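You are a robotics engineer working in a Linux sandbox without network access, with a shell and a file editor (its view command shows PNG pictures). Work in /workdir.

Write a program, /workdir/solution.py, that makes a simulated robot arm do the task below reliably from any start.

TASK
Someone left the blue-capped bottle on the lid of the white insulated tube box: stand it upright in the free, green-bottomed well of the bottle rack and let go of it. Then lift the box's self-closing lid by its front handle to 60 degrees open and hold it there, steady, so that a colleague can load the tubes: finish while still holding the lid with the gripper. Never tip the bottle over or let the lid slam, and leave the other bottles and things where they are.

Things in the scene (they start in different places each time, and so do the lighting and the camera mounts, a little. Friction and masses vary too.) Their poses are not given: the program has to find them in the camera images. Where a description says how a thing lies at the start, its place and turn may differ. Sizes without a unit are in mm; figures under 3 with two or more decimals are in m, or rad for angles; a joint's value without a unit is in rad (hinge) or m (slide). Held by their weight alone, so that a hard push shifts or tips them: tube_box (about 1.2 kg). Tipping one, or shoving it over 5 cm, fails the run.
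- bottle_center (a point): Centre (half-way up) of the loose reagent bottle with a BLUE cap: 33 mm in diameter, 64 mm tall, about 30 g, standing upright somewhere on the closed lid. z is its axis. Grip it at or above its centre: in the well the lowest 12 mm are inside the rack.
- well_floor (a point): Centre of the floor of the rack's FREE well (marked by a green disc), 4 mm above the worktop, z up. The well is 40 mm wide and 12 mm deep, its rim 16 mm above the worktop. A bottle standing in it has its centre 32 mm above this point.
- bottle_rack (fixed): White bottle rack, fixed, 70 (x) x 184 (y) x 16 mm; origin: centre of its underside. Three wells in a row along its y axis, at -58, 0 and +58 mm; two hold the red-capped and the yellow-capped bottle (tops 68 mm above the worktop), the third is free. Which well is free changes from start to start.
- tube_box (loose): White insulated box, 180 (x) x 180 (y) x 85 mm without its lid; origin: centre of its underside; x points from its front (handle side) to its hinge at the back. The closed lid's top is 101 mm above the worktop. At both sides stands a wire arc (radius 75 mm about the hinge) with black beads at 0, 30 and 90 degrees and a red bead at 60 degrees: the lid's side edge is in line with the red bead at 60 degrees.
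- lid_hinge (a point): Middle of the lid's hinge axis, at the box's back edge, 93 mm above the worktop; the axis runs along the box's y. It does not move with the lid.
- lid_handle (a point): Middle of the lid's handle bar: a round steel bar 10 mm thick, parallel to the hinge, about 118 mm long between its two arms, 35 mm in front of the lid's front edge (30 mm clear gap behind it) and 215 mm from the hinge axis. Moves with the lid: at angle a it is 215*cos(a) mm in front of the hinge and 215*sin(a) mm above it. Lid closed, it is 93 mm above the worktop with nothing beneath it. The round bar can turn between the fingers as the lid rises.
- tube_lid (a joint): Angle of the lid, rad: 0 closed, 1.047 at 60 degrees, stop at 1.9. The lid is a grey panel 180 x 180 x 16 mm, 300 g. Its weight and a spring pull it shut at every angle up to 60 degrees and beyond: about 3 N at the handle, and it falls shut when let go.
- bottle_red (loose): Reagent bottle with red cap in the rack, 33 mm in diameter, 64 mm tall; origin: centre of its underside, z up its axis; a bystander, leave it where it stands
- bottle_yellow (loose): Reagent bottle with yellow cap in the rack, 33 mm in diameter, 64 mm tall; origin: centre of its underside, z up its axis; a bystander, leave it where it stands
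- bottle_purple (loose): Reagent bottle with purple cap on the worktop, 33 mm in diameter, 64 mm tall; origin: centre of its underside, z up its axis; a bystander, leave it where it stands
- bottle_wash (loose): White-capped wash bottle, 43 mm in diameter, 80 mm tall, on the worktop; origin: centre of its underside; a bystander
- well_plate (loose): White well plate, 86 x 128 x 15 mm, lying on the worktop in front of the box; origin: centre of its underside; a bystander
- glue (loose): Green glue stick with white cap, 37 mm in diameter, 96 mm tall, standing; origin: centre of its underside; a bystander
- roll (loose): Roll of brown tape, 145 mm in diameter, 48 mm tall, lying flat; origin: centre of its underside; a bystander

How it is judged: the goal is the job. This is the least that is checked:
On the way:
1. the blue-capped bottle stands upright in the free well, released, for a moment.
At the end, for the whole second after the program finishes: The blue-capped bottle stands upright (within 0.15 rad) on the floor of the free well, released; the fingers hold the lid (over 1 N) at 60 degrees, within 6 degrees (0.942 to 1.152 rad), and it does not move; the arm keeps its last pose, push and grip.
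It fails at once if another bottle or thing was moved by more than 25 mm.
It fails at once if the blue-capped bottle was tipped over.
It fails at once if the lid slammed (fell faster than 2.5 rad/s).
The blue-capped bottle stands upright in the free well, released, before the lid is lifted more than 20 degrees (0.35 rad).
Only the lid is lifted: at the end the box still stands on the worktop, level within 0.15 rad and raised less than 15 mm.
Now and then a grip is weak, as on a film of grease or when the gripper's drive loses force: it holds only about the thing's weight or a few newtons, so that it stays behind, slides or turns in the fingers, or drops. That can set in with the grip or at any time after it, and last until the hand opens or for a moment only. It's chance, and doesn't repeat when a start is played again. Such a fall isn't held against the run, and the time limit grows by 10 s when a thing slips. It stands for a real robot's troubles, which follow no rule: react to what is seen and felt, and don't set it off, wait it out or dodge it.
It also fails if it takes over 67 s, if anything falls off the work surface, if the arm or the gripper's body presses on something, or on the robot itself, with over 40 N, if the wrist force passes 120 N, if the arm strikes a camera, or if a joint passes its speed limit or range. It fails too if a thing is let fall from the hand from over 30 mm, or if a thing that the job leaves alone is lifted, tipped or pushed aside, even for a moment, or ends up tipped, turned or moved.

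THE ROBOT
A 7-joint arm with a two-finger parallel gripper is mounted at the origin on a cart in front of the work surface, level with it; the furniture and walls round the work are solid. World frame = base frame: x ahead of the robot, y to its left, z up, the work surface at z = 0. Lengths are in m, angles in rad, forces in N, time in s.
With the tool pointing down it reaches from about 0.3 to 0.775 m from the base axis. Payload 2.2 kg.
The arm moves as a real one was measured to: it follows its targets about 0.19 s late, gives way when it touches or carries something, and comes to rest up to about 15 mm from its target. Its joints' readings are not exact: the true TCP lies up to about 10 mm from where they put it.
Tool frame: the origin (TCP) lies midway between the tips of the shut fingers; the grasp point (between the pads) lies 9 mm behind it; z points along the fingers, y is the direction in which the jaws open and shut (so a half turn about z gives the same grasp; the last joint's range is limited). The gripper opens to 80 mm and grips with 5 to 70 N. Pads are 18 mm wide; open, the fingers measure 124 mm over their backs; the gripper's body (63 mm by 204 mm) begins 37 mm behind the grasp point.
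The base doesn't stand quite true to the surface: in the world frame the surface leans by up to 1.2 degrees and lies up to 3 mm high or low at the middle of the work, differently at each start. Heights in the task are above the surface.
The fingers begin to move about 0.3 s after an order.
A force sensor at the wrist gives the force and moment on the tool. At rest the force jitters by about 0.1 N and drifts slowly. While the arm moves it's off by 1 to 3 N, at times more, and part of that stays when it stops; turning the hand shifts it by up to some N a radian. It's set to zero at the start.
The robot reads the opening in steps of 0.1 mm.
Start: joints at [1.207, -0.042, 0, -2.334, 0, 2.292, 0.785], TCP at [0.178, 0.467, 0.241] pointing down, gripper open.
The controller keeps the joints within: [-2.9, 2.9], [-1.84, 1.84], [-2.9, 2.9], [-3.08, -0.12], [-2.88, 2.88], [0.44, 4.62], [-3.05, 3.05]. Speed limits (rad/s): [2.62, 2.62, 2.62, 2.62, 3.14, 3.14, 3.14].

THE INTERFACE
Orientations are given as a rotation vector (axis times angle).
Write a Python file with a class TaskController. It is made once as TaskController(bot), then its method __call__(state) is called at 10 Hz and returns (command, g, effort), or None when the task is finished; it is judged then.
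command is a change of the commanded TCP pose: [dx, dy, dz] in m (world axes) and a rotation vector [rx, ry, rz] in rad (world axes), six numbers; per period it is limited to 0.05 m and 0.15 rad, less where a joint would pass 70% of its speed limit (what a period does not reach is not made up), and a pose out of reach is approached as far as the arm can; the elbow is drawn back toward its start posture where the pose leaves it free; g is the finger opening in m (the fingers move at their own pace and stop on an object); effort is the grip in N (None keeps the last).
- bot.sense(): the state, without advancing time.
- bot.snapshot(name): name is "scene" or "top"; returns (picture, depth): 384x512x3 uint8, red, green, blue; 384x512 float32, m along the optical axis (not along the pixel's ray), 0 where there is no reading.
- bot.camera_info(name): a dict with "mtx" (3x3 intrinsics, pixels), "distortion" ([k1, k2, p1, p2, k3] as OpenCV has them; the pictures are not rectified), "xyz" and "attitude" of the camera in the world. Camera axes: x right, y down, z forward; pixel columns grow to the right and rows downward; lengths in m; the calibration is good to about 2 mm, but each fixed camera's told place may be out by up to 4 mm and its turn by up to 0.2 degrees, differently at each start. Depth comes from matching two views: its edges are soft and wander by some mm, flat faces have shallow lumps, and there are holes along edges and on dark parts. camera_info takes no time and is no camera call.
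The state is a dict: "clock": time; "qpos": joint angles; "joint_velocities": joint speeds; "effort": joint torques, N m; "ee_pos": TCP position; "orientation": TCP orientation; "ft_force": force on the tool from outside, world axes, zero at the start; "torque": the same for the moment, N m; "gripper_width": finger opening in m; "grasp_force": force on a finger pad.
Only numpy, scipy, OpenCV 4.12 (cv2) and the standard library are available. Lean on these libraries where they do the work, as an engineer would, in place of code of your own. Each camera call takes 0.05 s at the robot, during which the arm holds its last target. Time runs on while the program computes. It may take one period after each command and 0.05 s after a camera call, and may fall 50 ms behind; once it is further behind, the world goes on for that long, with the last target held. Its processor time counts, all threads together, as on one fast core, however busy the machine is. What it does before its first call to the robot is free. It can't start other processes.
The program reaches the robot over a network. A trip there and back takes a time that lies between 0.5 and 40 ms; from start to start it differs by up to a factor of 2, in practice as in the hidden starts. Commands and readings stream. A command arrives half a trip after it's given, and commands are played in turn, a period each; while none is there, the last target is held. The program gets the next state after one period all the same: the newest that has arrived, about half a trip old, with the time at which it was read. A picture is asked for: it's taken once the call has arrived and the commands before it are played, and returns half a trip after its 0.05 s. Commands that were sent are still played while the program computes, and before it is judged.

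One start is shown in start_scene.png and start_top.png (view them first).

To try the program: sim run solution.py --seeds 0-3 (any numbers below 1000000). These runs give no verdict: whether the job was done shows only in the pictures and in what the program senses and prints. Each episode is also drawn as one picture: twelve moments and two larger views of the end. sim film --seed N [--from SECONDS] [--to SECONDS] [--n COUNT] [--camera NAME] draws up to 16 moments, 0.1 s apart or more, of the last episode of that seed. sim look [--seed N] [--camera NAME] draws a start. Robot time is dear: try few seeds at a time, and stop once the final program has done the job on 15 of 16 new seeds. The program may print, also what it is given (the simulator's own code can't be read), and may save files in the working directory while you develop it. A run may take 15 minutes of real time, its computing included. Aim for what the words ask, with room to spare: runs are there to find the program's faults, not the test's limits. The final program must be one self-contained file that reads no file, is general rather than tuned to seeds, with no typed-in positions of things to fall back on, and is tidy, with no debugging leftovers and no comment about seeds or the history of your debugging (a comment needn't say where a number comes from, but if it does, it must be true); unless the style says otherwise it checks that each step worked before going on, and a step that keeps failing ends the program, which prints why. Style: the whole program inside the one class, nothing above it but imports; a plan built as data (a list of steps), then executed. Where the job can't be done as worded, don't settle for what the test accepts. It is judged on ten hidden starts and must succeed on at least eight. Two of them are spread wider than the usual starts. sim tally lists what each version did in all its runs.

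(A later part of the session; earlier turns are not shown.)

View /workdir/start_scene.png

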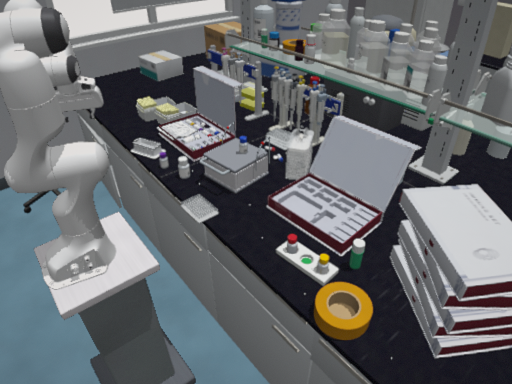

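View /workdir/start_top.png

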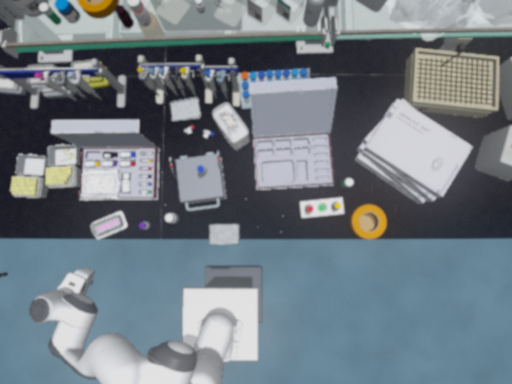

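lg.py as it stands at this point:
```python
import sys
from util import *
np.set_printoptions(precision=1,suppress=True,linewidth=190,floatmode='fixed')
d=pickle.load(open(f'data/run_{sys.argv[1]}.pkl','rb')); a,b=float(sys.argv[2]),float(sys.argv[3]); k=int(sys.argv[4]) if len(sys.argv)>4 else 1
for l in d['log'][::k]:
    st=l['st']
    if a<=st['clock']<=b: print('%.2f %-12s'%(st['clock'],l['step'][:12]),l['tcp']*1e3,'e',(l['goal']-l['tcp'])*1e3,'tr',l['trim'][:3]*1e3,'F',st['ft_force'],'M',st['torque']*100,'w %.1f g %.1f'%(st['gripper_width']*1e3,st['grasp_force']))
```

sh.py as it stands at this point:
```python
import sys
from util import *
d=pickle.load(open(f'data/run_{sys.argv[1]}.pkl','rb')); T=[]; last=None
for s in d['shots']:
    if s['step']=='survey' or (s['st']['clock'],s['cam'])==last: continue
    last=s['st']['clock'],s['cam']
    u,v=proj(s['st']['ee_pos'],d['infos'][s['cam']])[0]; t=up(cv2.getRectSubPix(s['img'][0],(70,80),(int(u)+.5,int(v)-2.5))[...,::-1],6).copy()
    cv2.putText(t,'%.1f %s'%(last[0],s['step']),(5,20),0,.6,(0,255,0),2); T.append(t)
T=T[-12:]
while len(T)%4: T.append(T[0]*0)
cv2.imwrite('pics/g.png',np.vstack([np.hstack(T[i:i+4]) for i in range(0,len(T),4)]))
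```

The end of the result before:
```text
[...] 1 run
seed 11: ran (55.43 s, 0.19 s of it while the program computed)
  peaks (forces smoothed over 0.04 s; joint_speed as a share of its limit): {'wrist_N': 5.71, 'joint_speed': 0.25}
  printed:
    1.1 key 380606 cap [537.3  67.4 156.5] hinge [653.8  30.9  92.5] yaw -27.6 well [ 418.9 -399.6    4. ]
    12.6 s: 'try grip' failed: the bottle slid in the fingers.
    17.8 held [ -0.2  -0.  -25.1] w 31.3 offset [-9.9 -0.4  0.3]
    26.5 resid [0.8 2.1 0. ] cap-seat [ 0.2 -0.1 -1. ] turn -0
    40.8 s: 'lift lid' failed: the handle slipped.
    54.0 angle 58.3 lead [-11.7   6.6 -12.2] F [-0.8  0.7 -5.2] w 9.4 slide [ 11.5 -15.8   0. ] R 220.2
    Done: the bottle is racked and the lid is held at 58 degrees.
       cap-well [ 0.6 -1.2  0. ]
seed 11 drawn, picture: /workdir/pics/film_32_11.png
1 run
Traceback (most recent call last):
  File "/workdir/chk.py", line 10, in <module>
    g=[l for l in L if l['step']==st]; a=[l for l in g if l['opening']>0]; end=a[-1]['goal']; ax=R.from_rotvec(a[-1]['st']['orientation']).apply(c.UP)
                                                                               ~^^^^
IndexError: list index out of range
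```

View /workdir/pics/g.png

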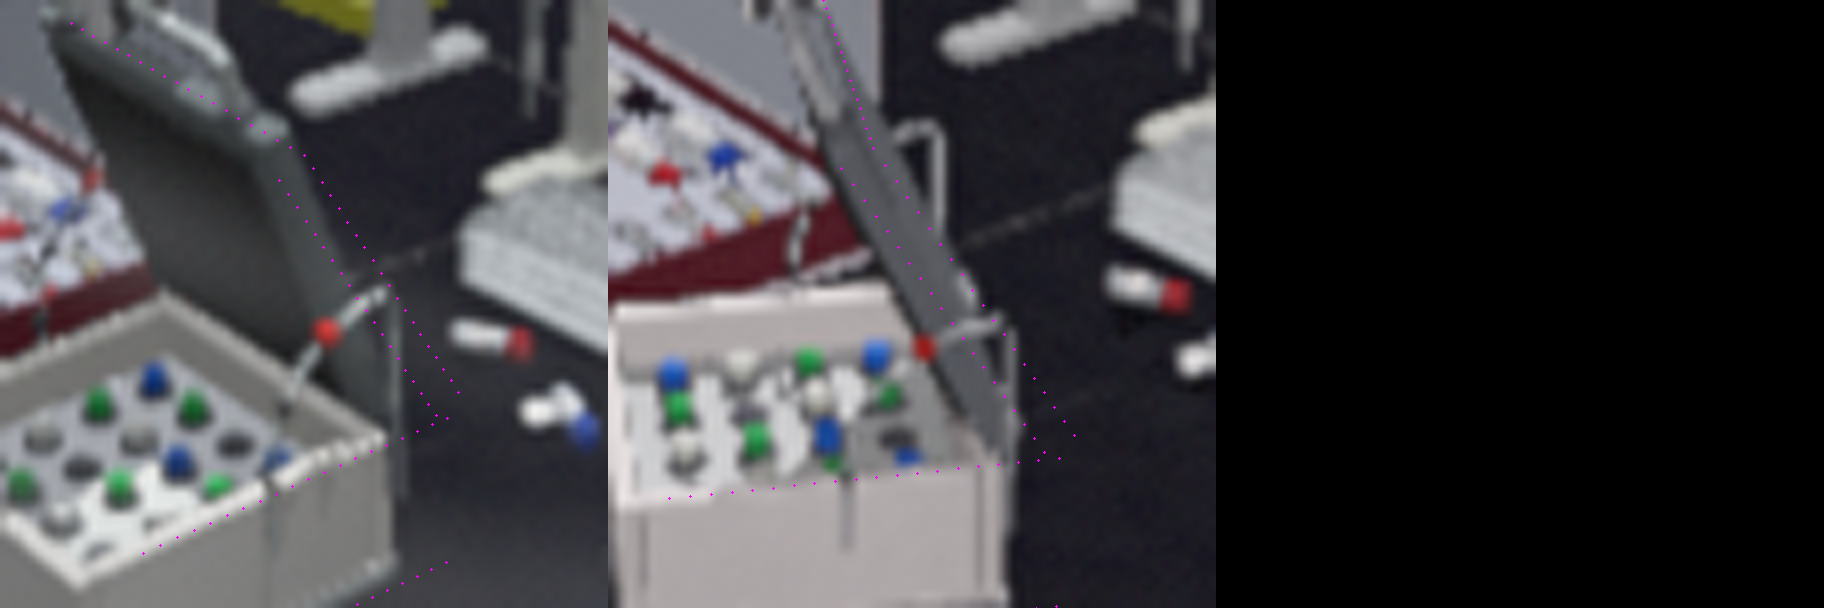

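```bash
cd /workdir; python3 lg.py 375283 8 19 2 ; python3 sh.py 375283; python3 lg.py 380606 44.5 55 2 | cut -c1-115
```

View /workdir/pics/g.png

```text
8.06 grip bottle  [646.9  42.9 131.7] e [-0.7  0.2 -0.4] tr [-0.2 -0.3 -3.2] F [-0.2 -0.3  0.3] M [-2.3  4.8  0.7] w 52.0 g 0.0
8.26 grip bottle  [646.9  43.0 131.7] e [-0.8  0.2 -0.4] tr [-0.2 -0.3 -3.2] F [-0.1 -0.2  0.2] M [-2.2  3.7  2.1] w 52.0 g 0.0
8.46 grip bottle  [646.9  42.9 131.7] e [-0.7  0.2 -0.3] tr [-0.2 -0.3 -3.2] F [-0.2 -0.2  0.2] M [-1.9  4.2  1.3] w 47.3 g 0.0
8.66 grip bottle  [646.9  42.9 131.6] e [-0.8  0.2 -0.3] tr [-0.2 -0.3 -3.2] F [-0.3 -0.1  0.3] M [-1.5  3.0  0.9] w 31.4 g 30.0
8.86 try grip     [646.9  42.9 131.6] e [-0.8  0.2  3.7] tr [-0.4  0.5  3.2] F [-0.3 -0.0  0.5] M [-4.4  4.9  1.4] w 31.4 g 30.0
9.06 try grip     [647.4  43.1 132.0] e [-1.2  0.0 11.4] tr [-0.8  0.4  3.2] F [0.2 0.2 0.1] M [-3.3  6.1  0.4] w 31.4 g 30.0
9.26 try grip     [648.9  43.1 136.0] e [-2.8  0.1 14.2] tr [-2.4  0.5  3.2] F [ 0.1 -0.2 -0.8] M [-3.5  4.9  0.4] w 31.4 g 30.0
9.46 try grip     [648.7  43.5 144.1] e [-2.5 -0.3  7.2] tr [-2.9  0.4  3.2] F [-0.2  0.0 -0.0] M [-2.9  3.3  1.9] w 31.4 g 30.0
9.66 try grip     [648.3  43.7 150.0] e [-2.1 -0.6  1.3] tr [-2.9  0.4  3.2] F [ 0.1 -0.0 -0.1] M [-3.6  5.3 -0.5] w 31.4 g 30.0
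9.86 carry bottle [648.2  43.8 150.5] e [-2.0 -0.7  4.3] tr [-2.9  0.4  3.2] F [-0.3 -0.1 -0.1] M [-2.6  3.6 -0.3] w 31.4 g 30.0
10.06 carry bottle [648.0  44.0 150.7] e [-1.9 -0.8 25.7] tr [-2.9  0.4  3.2] F [-0.0 -0.5 -0.5] M [-3.6  2.4  0.3] w 31.2 g 27.0
10.26 carry bottle [647.5  44.2 159.4] e [-1.3 -1.0 43.0] tr [-2.9  0.4  3.2] F [-0.1 -0.0 -1.1] M [-5.0  3.9 -0.2] w 31.2 g 27.0
10.46 carry bottle [648.4  44.5 185.2] e [-2.2 -1.4 29.8] tr [-2.9  0.4  3.2] F [-0.1  0.7 -0.2] M [-4.1  1.6 -0.8] w 31.2 g 27.0
10.66 carry bottle [648.2  44.7 210.2] e [-2.0 -1.5  4.8] tr [-2.9  0.4  3.2] F [-0.5  0.2  0.9] M [-3.3  3.4  0.5] w 31.2 g 27.0
10.86 carry bottle [647.7  44.6 216.9] e [-10.7 -12.9  -1.9] tr [-2.9  0.4  3.2] F [-0.0 -0.1 -0.2] M [-2.4  2.3  1.5] w 31.2 g 27.0
11.06 carry bottle [646.8  41.3 216.0] e [-34.1 -39.6  -1.0] tr [-2.9  0.4  3.2] F [1.1 0.5 0.3] M [ 1.8 -3.8 -0.4] w 31.2 g 27.0
11.26 carry bottle [634.3  21.0 212.3] e [-55.8 -61.8   2.7] tr [-2.9  0.4  3.2] F [-0.4  1.0 -0.3] M [ 4.1 -5.7  0.2] w 31.2 g 27.0
11.46 carry bottle [607.7 -20.0 212.3] e [-68.6 -69.5   2.7] tr [-2.9  0.4  3.2] F [-1.5 -0.3 -0.8] M [ 0.2 -3.4 -0.1] w 31.2 g 27.0
11.66 carry bottle [571.1 -70.3 213.3] e [-71.3 -67.9   1.7] tr [-2.9  0.4  3.2] F [ 1.5 -0.9  1.9] M [-2.1 -1.3 -0.1] w 31.2 g 27.0
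11.86 carry bottle [ 529.1 -121.4  213.9] e [-63.6 -59.3   1.1] tr [-2.9  0.4  3.2] F [-0.8 -0.0 -3.8] M [-4.3  1.7 -0.4] w 31.2 g 27.0
12.06 carry bottle [ 488.5 -167.8  214.6] e [-47.2 -42.9   0.4] tr [-2.9  0.4  3.2] F [-0.2 -1.3  1.4] M [-7.2  1.1 -0.6] w 31.2 g 27.0
12.26 carry bottle [ 455.8 -203.1  215.4] e [-23.7 -19.0  -0.4] tr [-2.9  0.4  3.2] F [-1.7 -1.2  1.2] M [-9.8  5.9 -0.0] w 31.2 g 27.0
12.46 carry bottle [ 436.9 -222.0  216.1] e [-4.8 -0.1 -1.1] tr [-2.9  0.4  3.2] F [-0.9  0.1 -1.0] M [-10.9   6.3  -1.6] w 31.2 g 27.0
12.66 carry bottle [ 432.6 -224.8  216.5] e [ -0.5   2.7 -15.1] tr [-2.9  0.4  3.2] F [-0.9  0.3 -0.3] M [-6.7  3.7 -0.6] w 31.2 g 27.0
12.86 carry bottle [ 432.8 -222.5  213.9] e [ -0.8   0.4 -45.0] tr [-2.9  0.4  3.2] F [-0.3  0.0  0.8] M [-2.8  0.0 -0.5] w 31.2 g 27.0
13.06 carry bottle [ 430.4 -221.7  196.2] e [  1.7  -0.4 -66.1] tr [-2.9  0.4  3.2] F [ 0.7 -0.1 -0.3] M [-0.8  1.5  0.5] w 31.2 g 27.0
13.26 carry bottle [ 428.2 -221.7  160.6] e [  3.9  -0.4 -63.0] tr [-2.9  0.4  3.2] F [ 0.2 -0.6  0.1] M [-1.1  3.0  1.1] w 31.2 g 27.0
13.46 carry bottle [ 427.7 -220.7  122.2] e [  4.3  -1.4 -38.2] tr [-2.9  0.4  3.2] F [-0.4 -0.2 -1.5] M [-0.4 -1.1  0.7] w 31.2 g 27.0
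13.66 carry bottle [ 425.7 -219.6   94.4] e [  6.3  -2.5 -10.4] tr [-2.9  0.4  3.2] F [-1.6 -0.2 -2.0] M [ 1.2 -0.5  0.9] w 31.2 g 27.0
13.86 aim at well  [ 424.8 -219.6   86.8] e [ 7.2 -2.5 -2.8] tr [-2.9  0.4  3.2] F [-0.4  0.4  0.1] M [1.0 0.8 0.9] w 31.2 g 27.0
14.06 aim at well  [ 426.5 -220.5   87.8] e [ 5.5 -1.6 -3.8] tr [-2.9  0.4  3.2] F [ 0.1  0.1 -0.0] M [ 0.6 -1.1  0.3] w 31.2 g 27.0
14.38 seat bottle  [ 427.9 -220.1   88.3] e [  4.6  -2.0 -14.4] tr [-2.9  0.4  3.2] F [-0.4  0.5  0.0] M [-0.8  0.5  0.8] w 31.2 g 27.0
14.58 seat bottle  [ 428.1 -220.1   87.1] e [  3.8  -2.2 -23.7] tr [-2.9  0.4  3.2] F [-0.2  0.8  0.1] M [ 0.3 -1.5  0.9] w 31.2 g 27.0
14.78 seat bottle  [ 427.2 -220.3   76.9] e [  4.7  -2.0 -13.6] tr [-2.9  0.4  3.2] F [-1.0  0.2  0.2] M [ 1.4  0.2 -0.1] w 31.2 g 27.0
14.98 seat bottle  [ 425.4 -219.8   68.7] e [ 6.5 -2.5 -5.4] tr [ 2.0 -1.4  0.5] F [-0.8 -0.1 -0.9] M [2.1 3.1 1.1] w 31.2 g 27.0
15.18 seat bottle  [ 428.7 -220.7   68.7] e [ 3.2 -1.6 -5.4] tr [ 1.3 -1.4 -1.4] F [-1.1  0.8 -0.6] M [-1.0 -2.9  2.7] w 31.2 g 27.0
15.38 seat bottle  [ 430.0 -222.2   66.9] e [ 1.9 -0.2 -3.5] tr [ 2.8 -1.5 -2.3] F [-0.2  0.3 -0.6] M [-1.6  3.6  1.1] w 31.2 g 27.0
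15.58 seat bottle  [ 430.2 -222.2   65.0] e [ 1.7 -0.1 -1.7] tr [ 3.3 -1.6 -2.9] F [-0.1  0.5 -0.2] M [-0.8  3.8 -0.7] w 31.2 g 27.0
15.78 seat bottle  [ 431.6 -222.1   64.2] e [ 0.2 -0.2 -0.8] tr [ 2.9 -1.7 -3.0] F [-0.5  0.5 -0.3] M [-1.8  2.3  1.4] w 31.2 g 27.0
15.98 seat bottle  [ 431.5 -222.3   63.7] e [ 0.4 -0.1 -1.7] tr [ 3.5 -1.7 -3.1] F [-0.6  0.5 -0.2] M [-3.6  3.4  1.8] w 31.2 g 27.0
16.18 seat bottle  [ 431.9 -222.3   63.6] e [-0.1 -0.1 -4.1] tr [ 3.1 -1.7 -3.1] F [-0.5  0.5 -0.0] M [-2.2  3.3  1.7] w 31.2 g 27.0
16.38 seat bottle  [ 431.8 -222.1   61.7] e [ 0.1 -0.3 -4.8] tr [ 3.4 -1.9 -3.1] F [-0.1  0.4  0.2] M [1.5 5.2 0.7] w 31.2 g 27.0
16.58 seat bottle  [ 431.7 -222.0   58.9] e [ 0.2 -0.3 -4.7] tr [ 3.4 -2.0 -3.1] F [-0.3  0.7  0.0] M [0.8 5.7 0.9] w 31.2 g 27.0
16.78 seat bottle  [ 431.9 -222.1   56.3] e [-0.0 -0.3 -4.6] tr [ 3.4 -2.1 -3.1] F [-0.2  0.3  0.0] M [ 0.4  5.9 -0.2] w 31.2 g 27.0
16.98 seat bottle  [ 432.0 -222.1   53.7] e [-0.1 -0.2 -4.6] tr [ 3.4 -2.2 -3.1] F [-0.7  0.2  0.0] M [-0.5  5.3  1.0] w 31.2 g 27.0
17.18 seat bottle  [ 432.0 -222.1   51.1] e [-0.2 -0.2 -4.6] tr [ 3.3 -2.2 -3.1] F [-0.2  0.6 -0.4] M [0.2 3.9 1.4] w 31.2 g 27.0
17.38 seat bottle  [ 432.0 -222.1   48.5] e [-0.1 -0.2 -4.6] tr [ 3.3 -2.3 -3.1] F [-0.6  0.4 -0.2] M [-2.2  4.2  0.2] w 31.2 g 27.0
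17.58 seat bottle  [ 432.4 -222.1   46.3] e [-0.5 -0.3 -5.1] tr [ 3.0 -2.4 -3.1] F [-0.1  0.7  1.2] M [12.1  5.9  0.8] w 31.2 g 27.0
17.78 seat bottle  [ 433.1 -221.3   45.5] e [-1.2 -1.1 -6.8] tr [ 2.3 -3.0 -3.1] F [-0.9  1.1  2.2] M [23.6  5.6  1.4] w 31.2 g 27.0
18.05 aim at well  [ 433.4 -220.6   43.8] e [-1.5 -1.6 14.9] tr [-2.3  3.0  3.1] F [-0.2  1.6  2.7] M [28.7 -5.3  1.4] w 31.2 g 27.0
18.25 aim at well  [ 434.2 -221.0   46.4] e [-2.2 -1.2 33.5] tr [-2.3  3.0  3.1] F [-0.5  0.1 -0.3] M [-2.4  5.3  0.7] w 31.2 g 27.0
18.45 aim at well  [ 436.6 -221.5   62.5] e [-4.5 -0.6 21.5] tr [-2.3  3.0  3.1] F [-0.0  0.4 -1.1] M [0.4 4.6 1.0] w 31.2 g 27.0
18.65 aim at well  [ 439.3 -222.4   80.9] e [-7.2  0.3  3.1] tr [-2.3  3.0  3.1] F [-0.1 -0.8  0.0] M [-1.0  2.7 -0.4] w 31.2 g 27.0
18.85 aim at well  [ 437.9 -221.6   84.1] e [-5.8 -0.5 -0.1] tr [-2.3  3.0  3.1] F [0.3 0.6 0.1] M [-1.1  7.1 -1.9] w 31.2 g 27.0
44.59 grip handle  [459.7 128.5  97.0] e [  7.0   0.0 -14.3] tr [ 1.7  3.4 -2.5] F [-1.4 -0.2  1.4] M [13.7 28.1  0
44.79 grip handle  [462.6 128.2  88.3] e [ 4.6  0.1 -8.6] tr [ 2.5  3.7 -2.4] F [0.0 0.5 0.4] M [12.5 25.4  0.6] w 
44.99 grip handle  [465.7 128.4  82.2] e [ 1.5 -0.1 -2.6] tr [ 2.5  3.7 -2.4] F [-0.6 -0.3 -0.1] M [13.2 25.2  0.2]
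45.19 grip handle  [466.9 128.5  80.1] e [ 0.2 -0.3 -0.5] tr [ 2.7  3.5 -2.6] F [-0.8 -0.2  0.0] M [13.5 24.9  0.9]
45.39 grip handle  [467.4 128.6  80.4] e [-0.3 -0.3 -0.7] tr [ 2.6  3.4 -2.8] F [-0.8 -0.1  0.2] M [12.3 26.3  1.3]
45.59 grip handle  [467.7 128.3  80.5] e [-0.6 -0.0 -0.8] tr [ 2.6  3.4 -2.8] F [-0.6 -0.4  0.0] M [13.6 26.0  1.0]
45.79 grip handle  [467.8 128.2  80.4] e [-0.7  0.1 -0.7] tr [ 2.6  3.4 -2.8] F [-1.0 -0.3 -0.1] M [13.8 26.6  0.2]
45.99 grip handle  [467.8 128.4  80.3] e [-0.7 -0.1 -0.6] tr [ 2.6  3.4 -2.8] F [-0.8 -0.2  0.1] M [10.6 29.3  6.2]
46.26 lift lid     [467.9 128.4  80.3] e [0.4 0.2 0.9] tr [-2.6 -3.4  2.8] F [-1.1 -0.4  0.1] M [ 9.8 33.7  5.1] w 
46.46 lift lid     [468.0 128.2  80.3] e [-2.3  1.7  3.6] tr [-2.6 -3.4  2.8] F [-2.7  1.1 -0.1] M [42.0 62.5  5.7]
46.66 lift lid     [468.1 128.2  80.4] e [-4.1  2.6  7.9] tr [-2.6 -3.4  2.8] F [-2.1  0.8 -0.2] M [33.2 59.1  5.5]
46.86 lift lid     [468.0 128.1  81.0] e [-4.0  2.6 13.1] tr [-2.6 -3.4  2.8] F [-0.7  0.9 -3.0] M [36.3 36.3  8.7]
47.12 lift lid     [468.1 128.0  85.0] e [-3.7  1.7 16.1] tr [-2.6 -3.4  2.8] F [-1.0  0.5 -3.0] M [40.3 44.1  7.0]
47.33 lift lid     [468.2 127.5  89.7] e [-2.7  1.5 19.7] tr [-2.6 -3.4  2.8] F [-1.0  0.6 -3.1] M [47.0 47.5  9.7]
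47.52 lift lid     [468.5 127.3  96.7] e [-2.6  1.6 22.2] tr [-2.6 -3.4  2.8] F [-1.6  1.7 -3.0] M [37.8 51.7  8.6]
47.73 lift lid     [469.2 126.8 105.5] e [-1.7  1.1 23.5] tr [-2.6 -3.4  2.8] F [-1.1 -0.0 -2.9] M [36.3 54.9  9.0]
47.99 lift lid     [470.9 125.8 118.6] e [-0.2  0.5 21.2] tr [-2.6 -3.4  2.8] F [ 0.4  1.1 -3.7] M [28.2 32.9  8.2]
48.19 lift lid     [472.0 124.8 126.6] e [ 3.7 -1.1 24.5] tr [-2.6 -3.4  2.8] F [ 0.9 -0.1 -4.8] M [36.7 26.1 11.6]
48.39 lift lid     [473.3 122.7 136.3] e [ 6.7 -1.3 26.3] tr [-2.6 -3.4  2.8] F [-0.2  1.5 -2.6] M [48.1 47.9 13.5]
48.59 lift lid     [476.2 120.8 147.9] e [ 8.2 -1.7 26.4] tr [-2.6 -3.4  2.8] F [-1.1  0.8 -3.2] M [49.3 60.8 11.1]
48.86 lift lid     [481.0 118.1 163.0] e [ 8.4 -1.7 22.7] tr [-2.6 -3.4  2.8] F [-2.0  1.0 -3.5] M [47.9 57.2 12.1]
49.06 lift lid     [484.2 116.0 171.4] e [10.0 -2.2 25.6] tr [-2.6 -3.4  2.8] F [-1.7  1.6 -3.5] M [50.8 64.3 11.8]
49.26 lift lid     [488.7 113.4 181.9] e [11.6 -2.8 25.8] tr [-2.6 -3.4  2.8] F [-1.8  1.4 -2.8] M [48.7 63.8 10.8]
49.46 lift lid     [494.3 110.3 193.4] e [11.4 -2.5 24.5] tr [-2.6 -3.4  2.8] F [-1.9  1.5 -3.0] M [53.1 67.3 11.1]
49.73 lift lid     [501.8 106.2 206.7] e [11.2 -2.3 20.6] tr [-2.6 -3.4  2.8] F [-1.6  0.8 -2.8] M [45.3 57.3 11.2]
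49.92 lift lid     [506.3 103.7 213.5] e [13.7 -3.5 22.4] tr [-2.6 -3.4  2.8] F [-0.8  1.1 -4.1] M [47.3 63.6 11.3]
50.12 lift lid     [512.8 100.0 222.1] e [13.5 -3.1 21.5] tr [-2.6 -3.4  2.8] F [-1.4  1.0 -4.1] M [49.3 65.9  9.3]
50.33 lift lid     [519.5  96.1 230.5] e [13.4 -2.8 19.9] tr [-2.6 -3.4  2.8] F [-2.0  0.6 -2.8] M [53.9 69.7  8.5]
50.59 lift lid     [527.7  90.9 240.6] e [14.2 -2.8 15.7] tr [-2.6 -3.4  2.8] F [ 0.1  0.8 -4.7] M [46.6 40.2 12.6]
50.79 lift lid     [532.2  86.9 246.1] e [16.7 -2.5 15.2] tr [-2.6 -3.4  2.8] F [-0.7  0.7 -5.4] M [49.2 40.4 13.8]
50.99 lift lid     [538.4  82.7 252.5] e [16.9 -1.6 12.9] tr [-2.6 -3.4  2.8] F [-0.2  0.1 -5.0] M [48.1 50.2 14.2]
51.19 lift lid     [544.2  79.5 257.6] e [15.8 -0.9 11.0] tr [-2.6 -3.4  2.8] F [-2.2  1.2 -4.2] M [49.8 65.7 10.8]
51.46 lift lid     [551.0  75.4 261.8] e [12.1 -1.0  9.2] tr [-2.6 -3.4  2.8] F [-2.2  1.3 -4.4] M [44.5 67.5  6.3]
51.66 lift lid     [554.0  72.6 263.1] e [10.5  1.1  9.5] tr [-2.6 -3.4  2.8] F [-1.8  1.8 -4.6] M [50.3 61.4  6.9]
51.86 lift lid     [556.4  70.5 264.4] e [9.3 2.6 9.0] tr [-2.6 -3.4  2.8] F [-1.3  0.9 -5.1] M [47.6 64.8  8.0] w 
52.06 set lid's an [557.6  69.8 265.4] e [11.8 -0.8  8.6] tr [-2.6 -3.4  2.8] F [-1.8  1.3 -5.5] M [44.3 65.0  7.9]
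52.33 set lid's an [558.7  69.0 266.1] e [12.0 -0.8  9.1] tr [-2.6 -3.4  2.8] F [-2.0  1.8 -4.7] M [55.0 68.0  8.5]
52.52 set lid's an [562.0  65.6 267.4] e [10.1  1.9  8.6] tr [-2.6 -3.4  2.8] F [-1.5  1.3 -5.8] M [45.5 63.5  6.8]
52.73 set lid's an [563.8  64.0 267.6] e [8.4 3.5 8.6] tr [-2.6 -3.4  2.8] F [-1.5  0.7 -5.2] M [44.6 70.7  5.6] w 
52.92 set lid's an [564.4  63.7 267.9] e [7.8 3.8 8.4] tr [-2.6 -3.4  2.8] F [-1.6  0.9 -5.2] M [42.8 69.9  4.4] w 
53.12 set lid's an [564.4  63.6 267.9] e [7.8 3.9 8.4] tr [-2.6 -3.4  2.8] F [-1.7  0.7 -5.3] M [41.6 68.6  4.3] w 
53.33 set lid's an [564.4  63.6 267.9] e [7.8 3.9 8.4] tr [-2.6 -3.4  2.8] F [-1.6  0.7 -5.3] M [42.2 68.9  3.5] w 
53.52 set lid's an [564.4  63.6 267.9] e [7.8 3.9 8.4] tr [-2.6 -3.4  2.8] F [-1.7  0.7 -5.3] M [40.7 68.9  4.2] w 
53.79 set lid's an [564.4  63.6 267.9] e [7.8 3.9 8.4] tr [-2.6 -3.4  2.8] F [-1.7  0.6 -5.2] M [41.8 69.0  4.3] w 
53.99 set lid's an [564.4  63.6 267.9] e [7.8 3.8 8.4] tr [-2.6 -3.4  2.8] F [-1.6  0.7 -5.0] M [41.4 69.4  4.3] w
```

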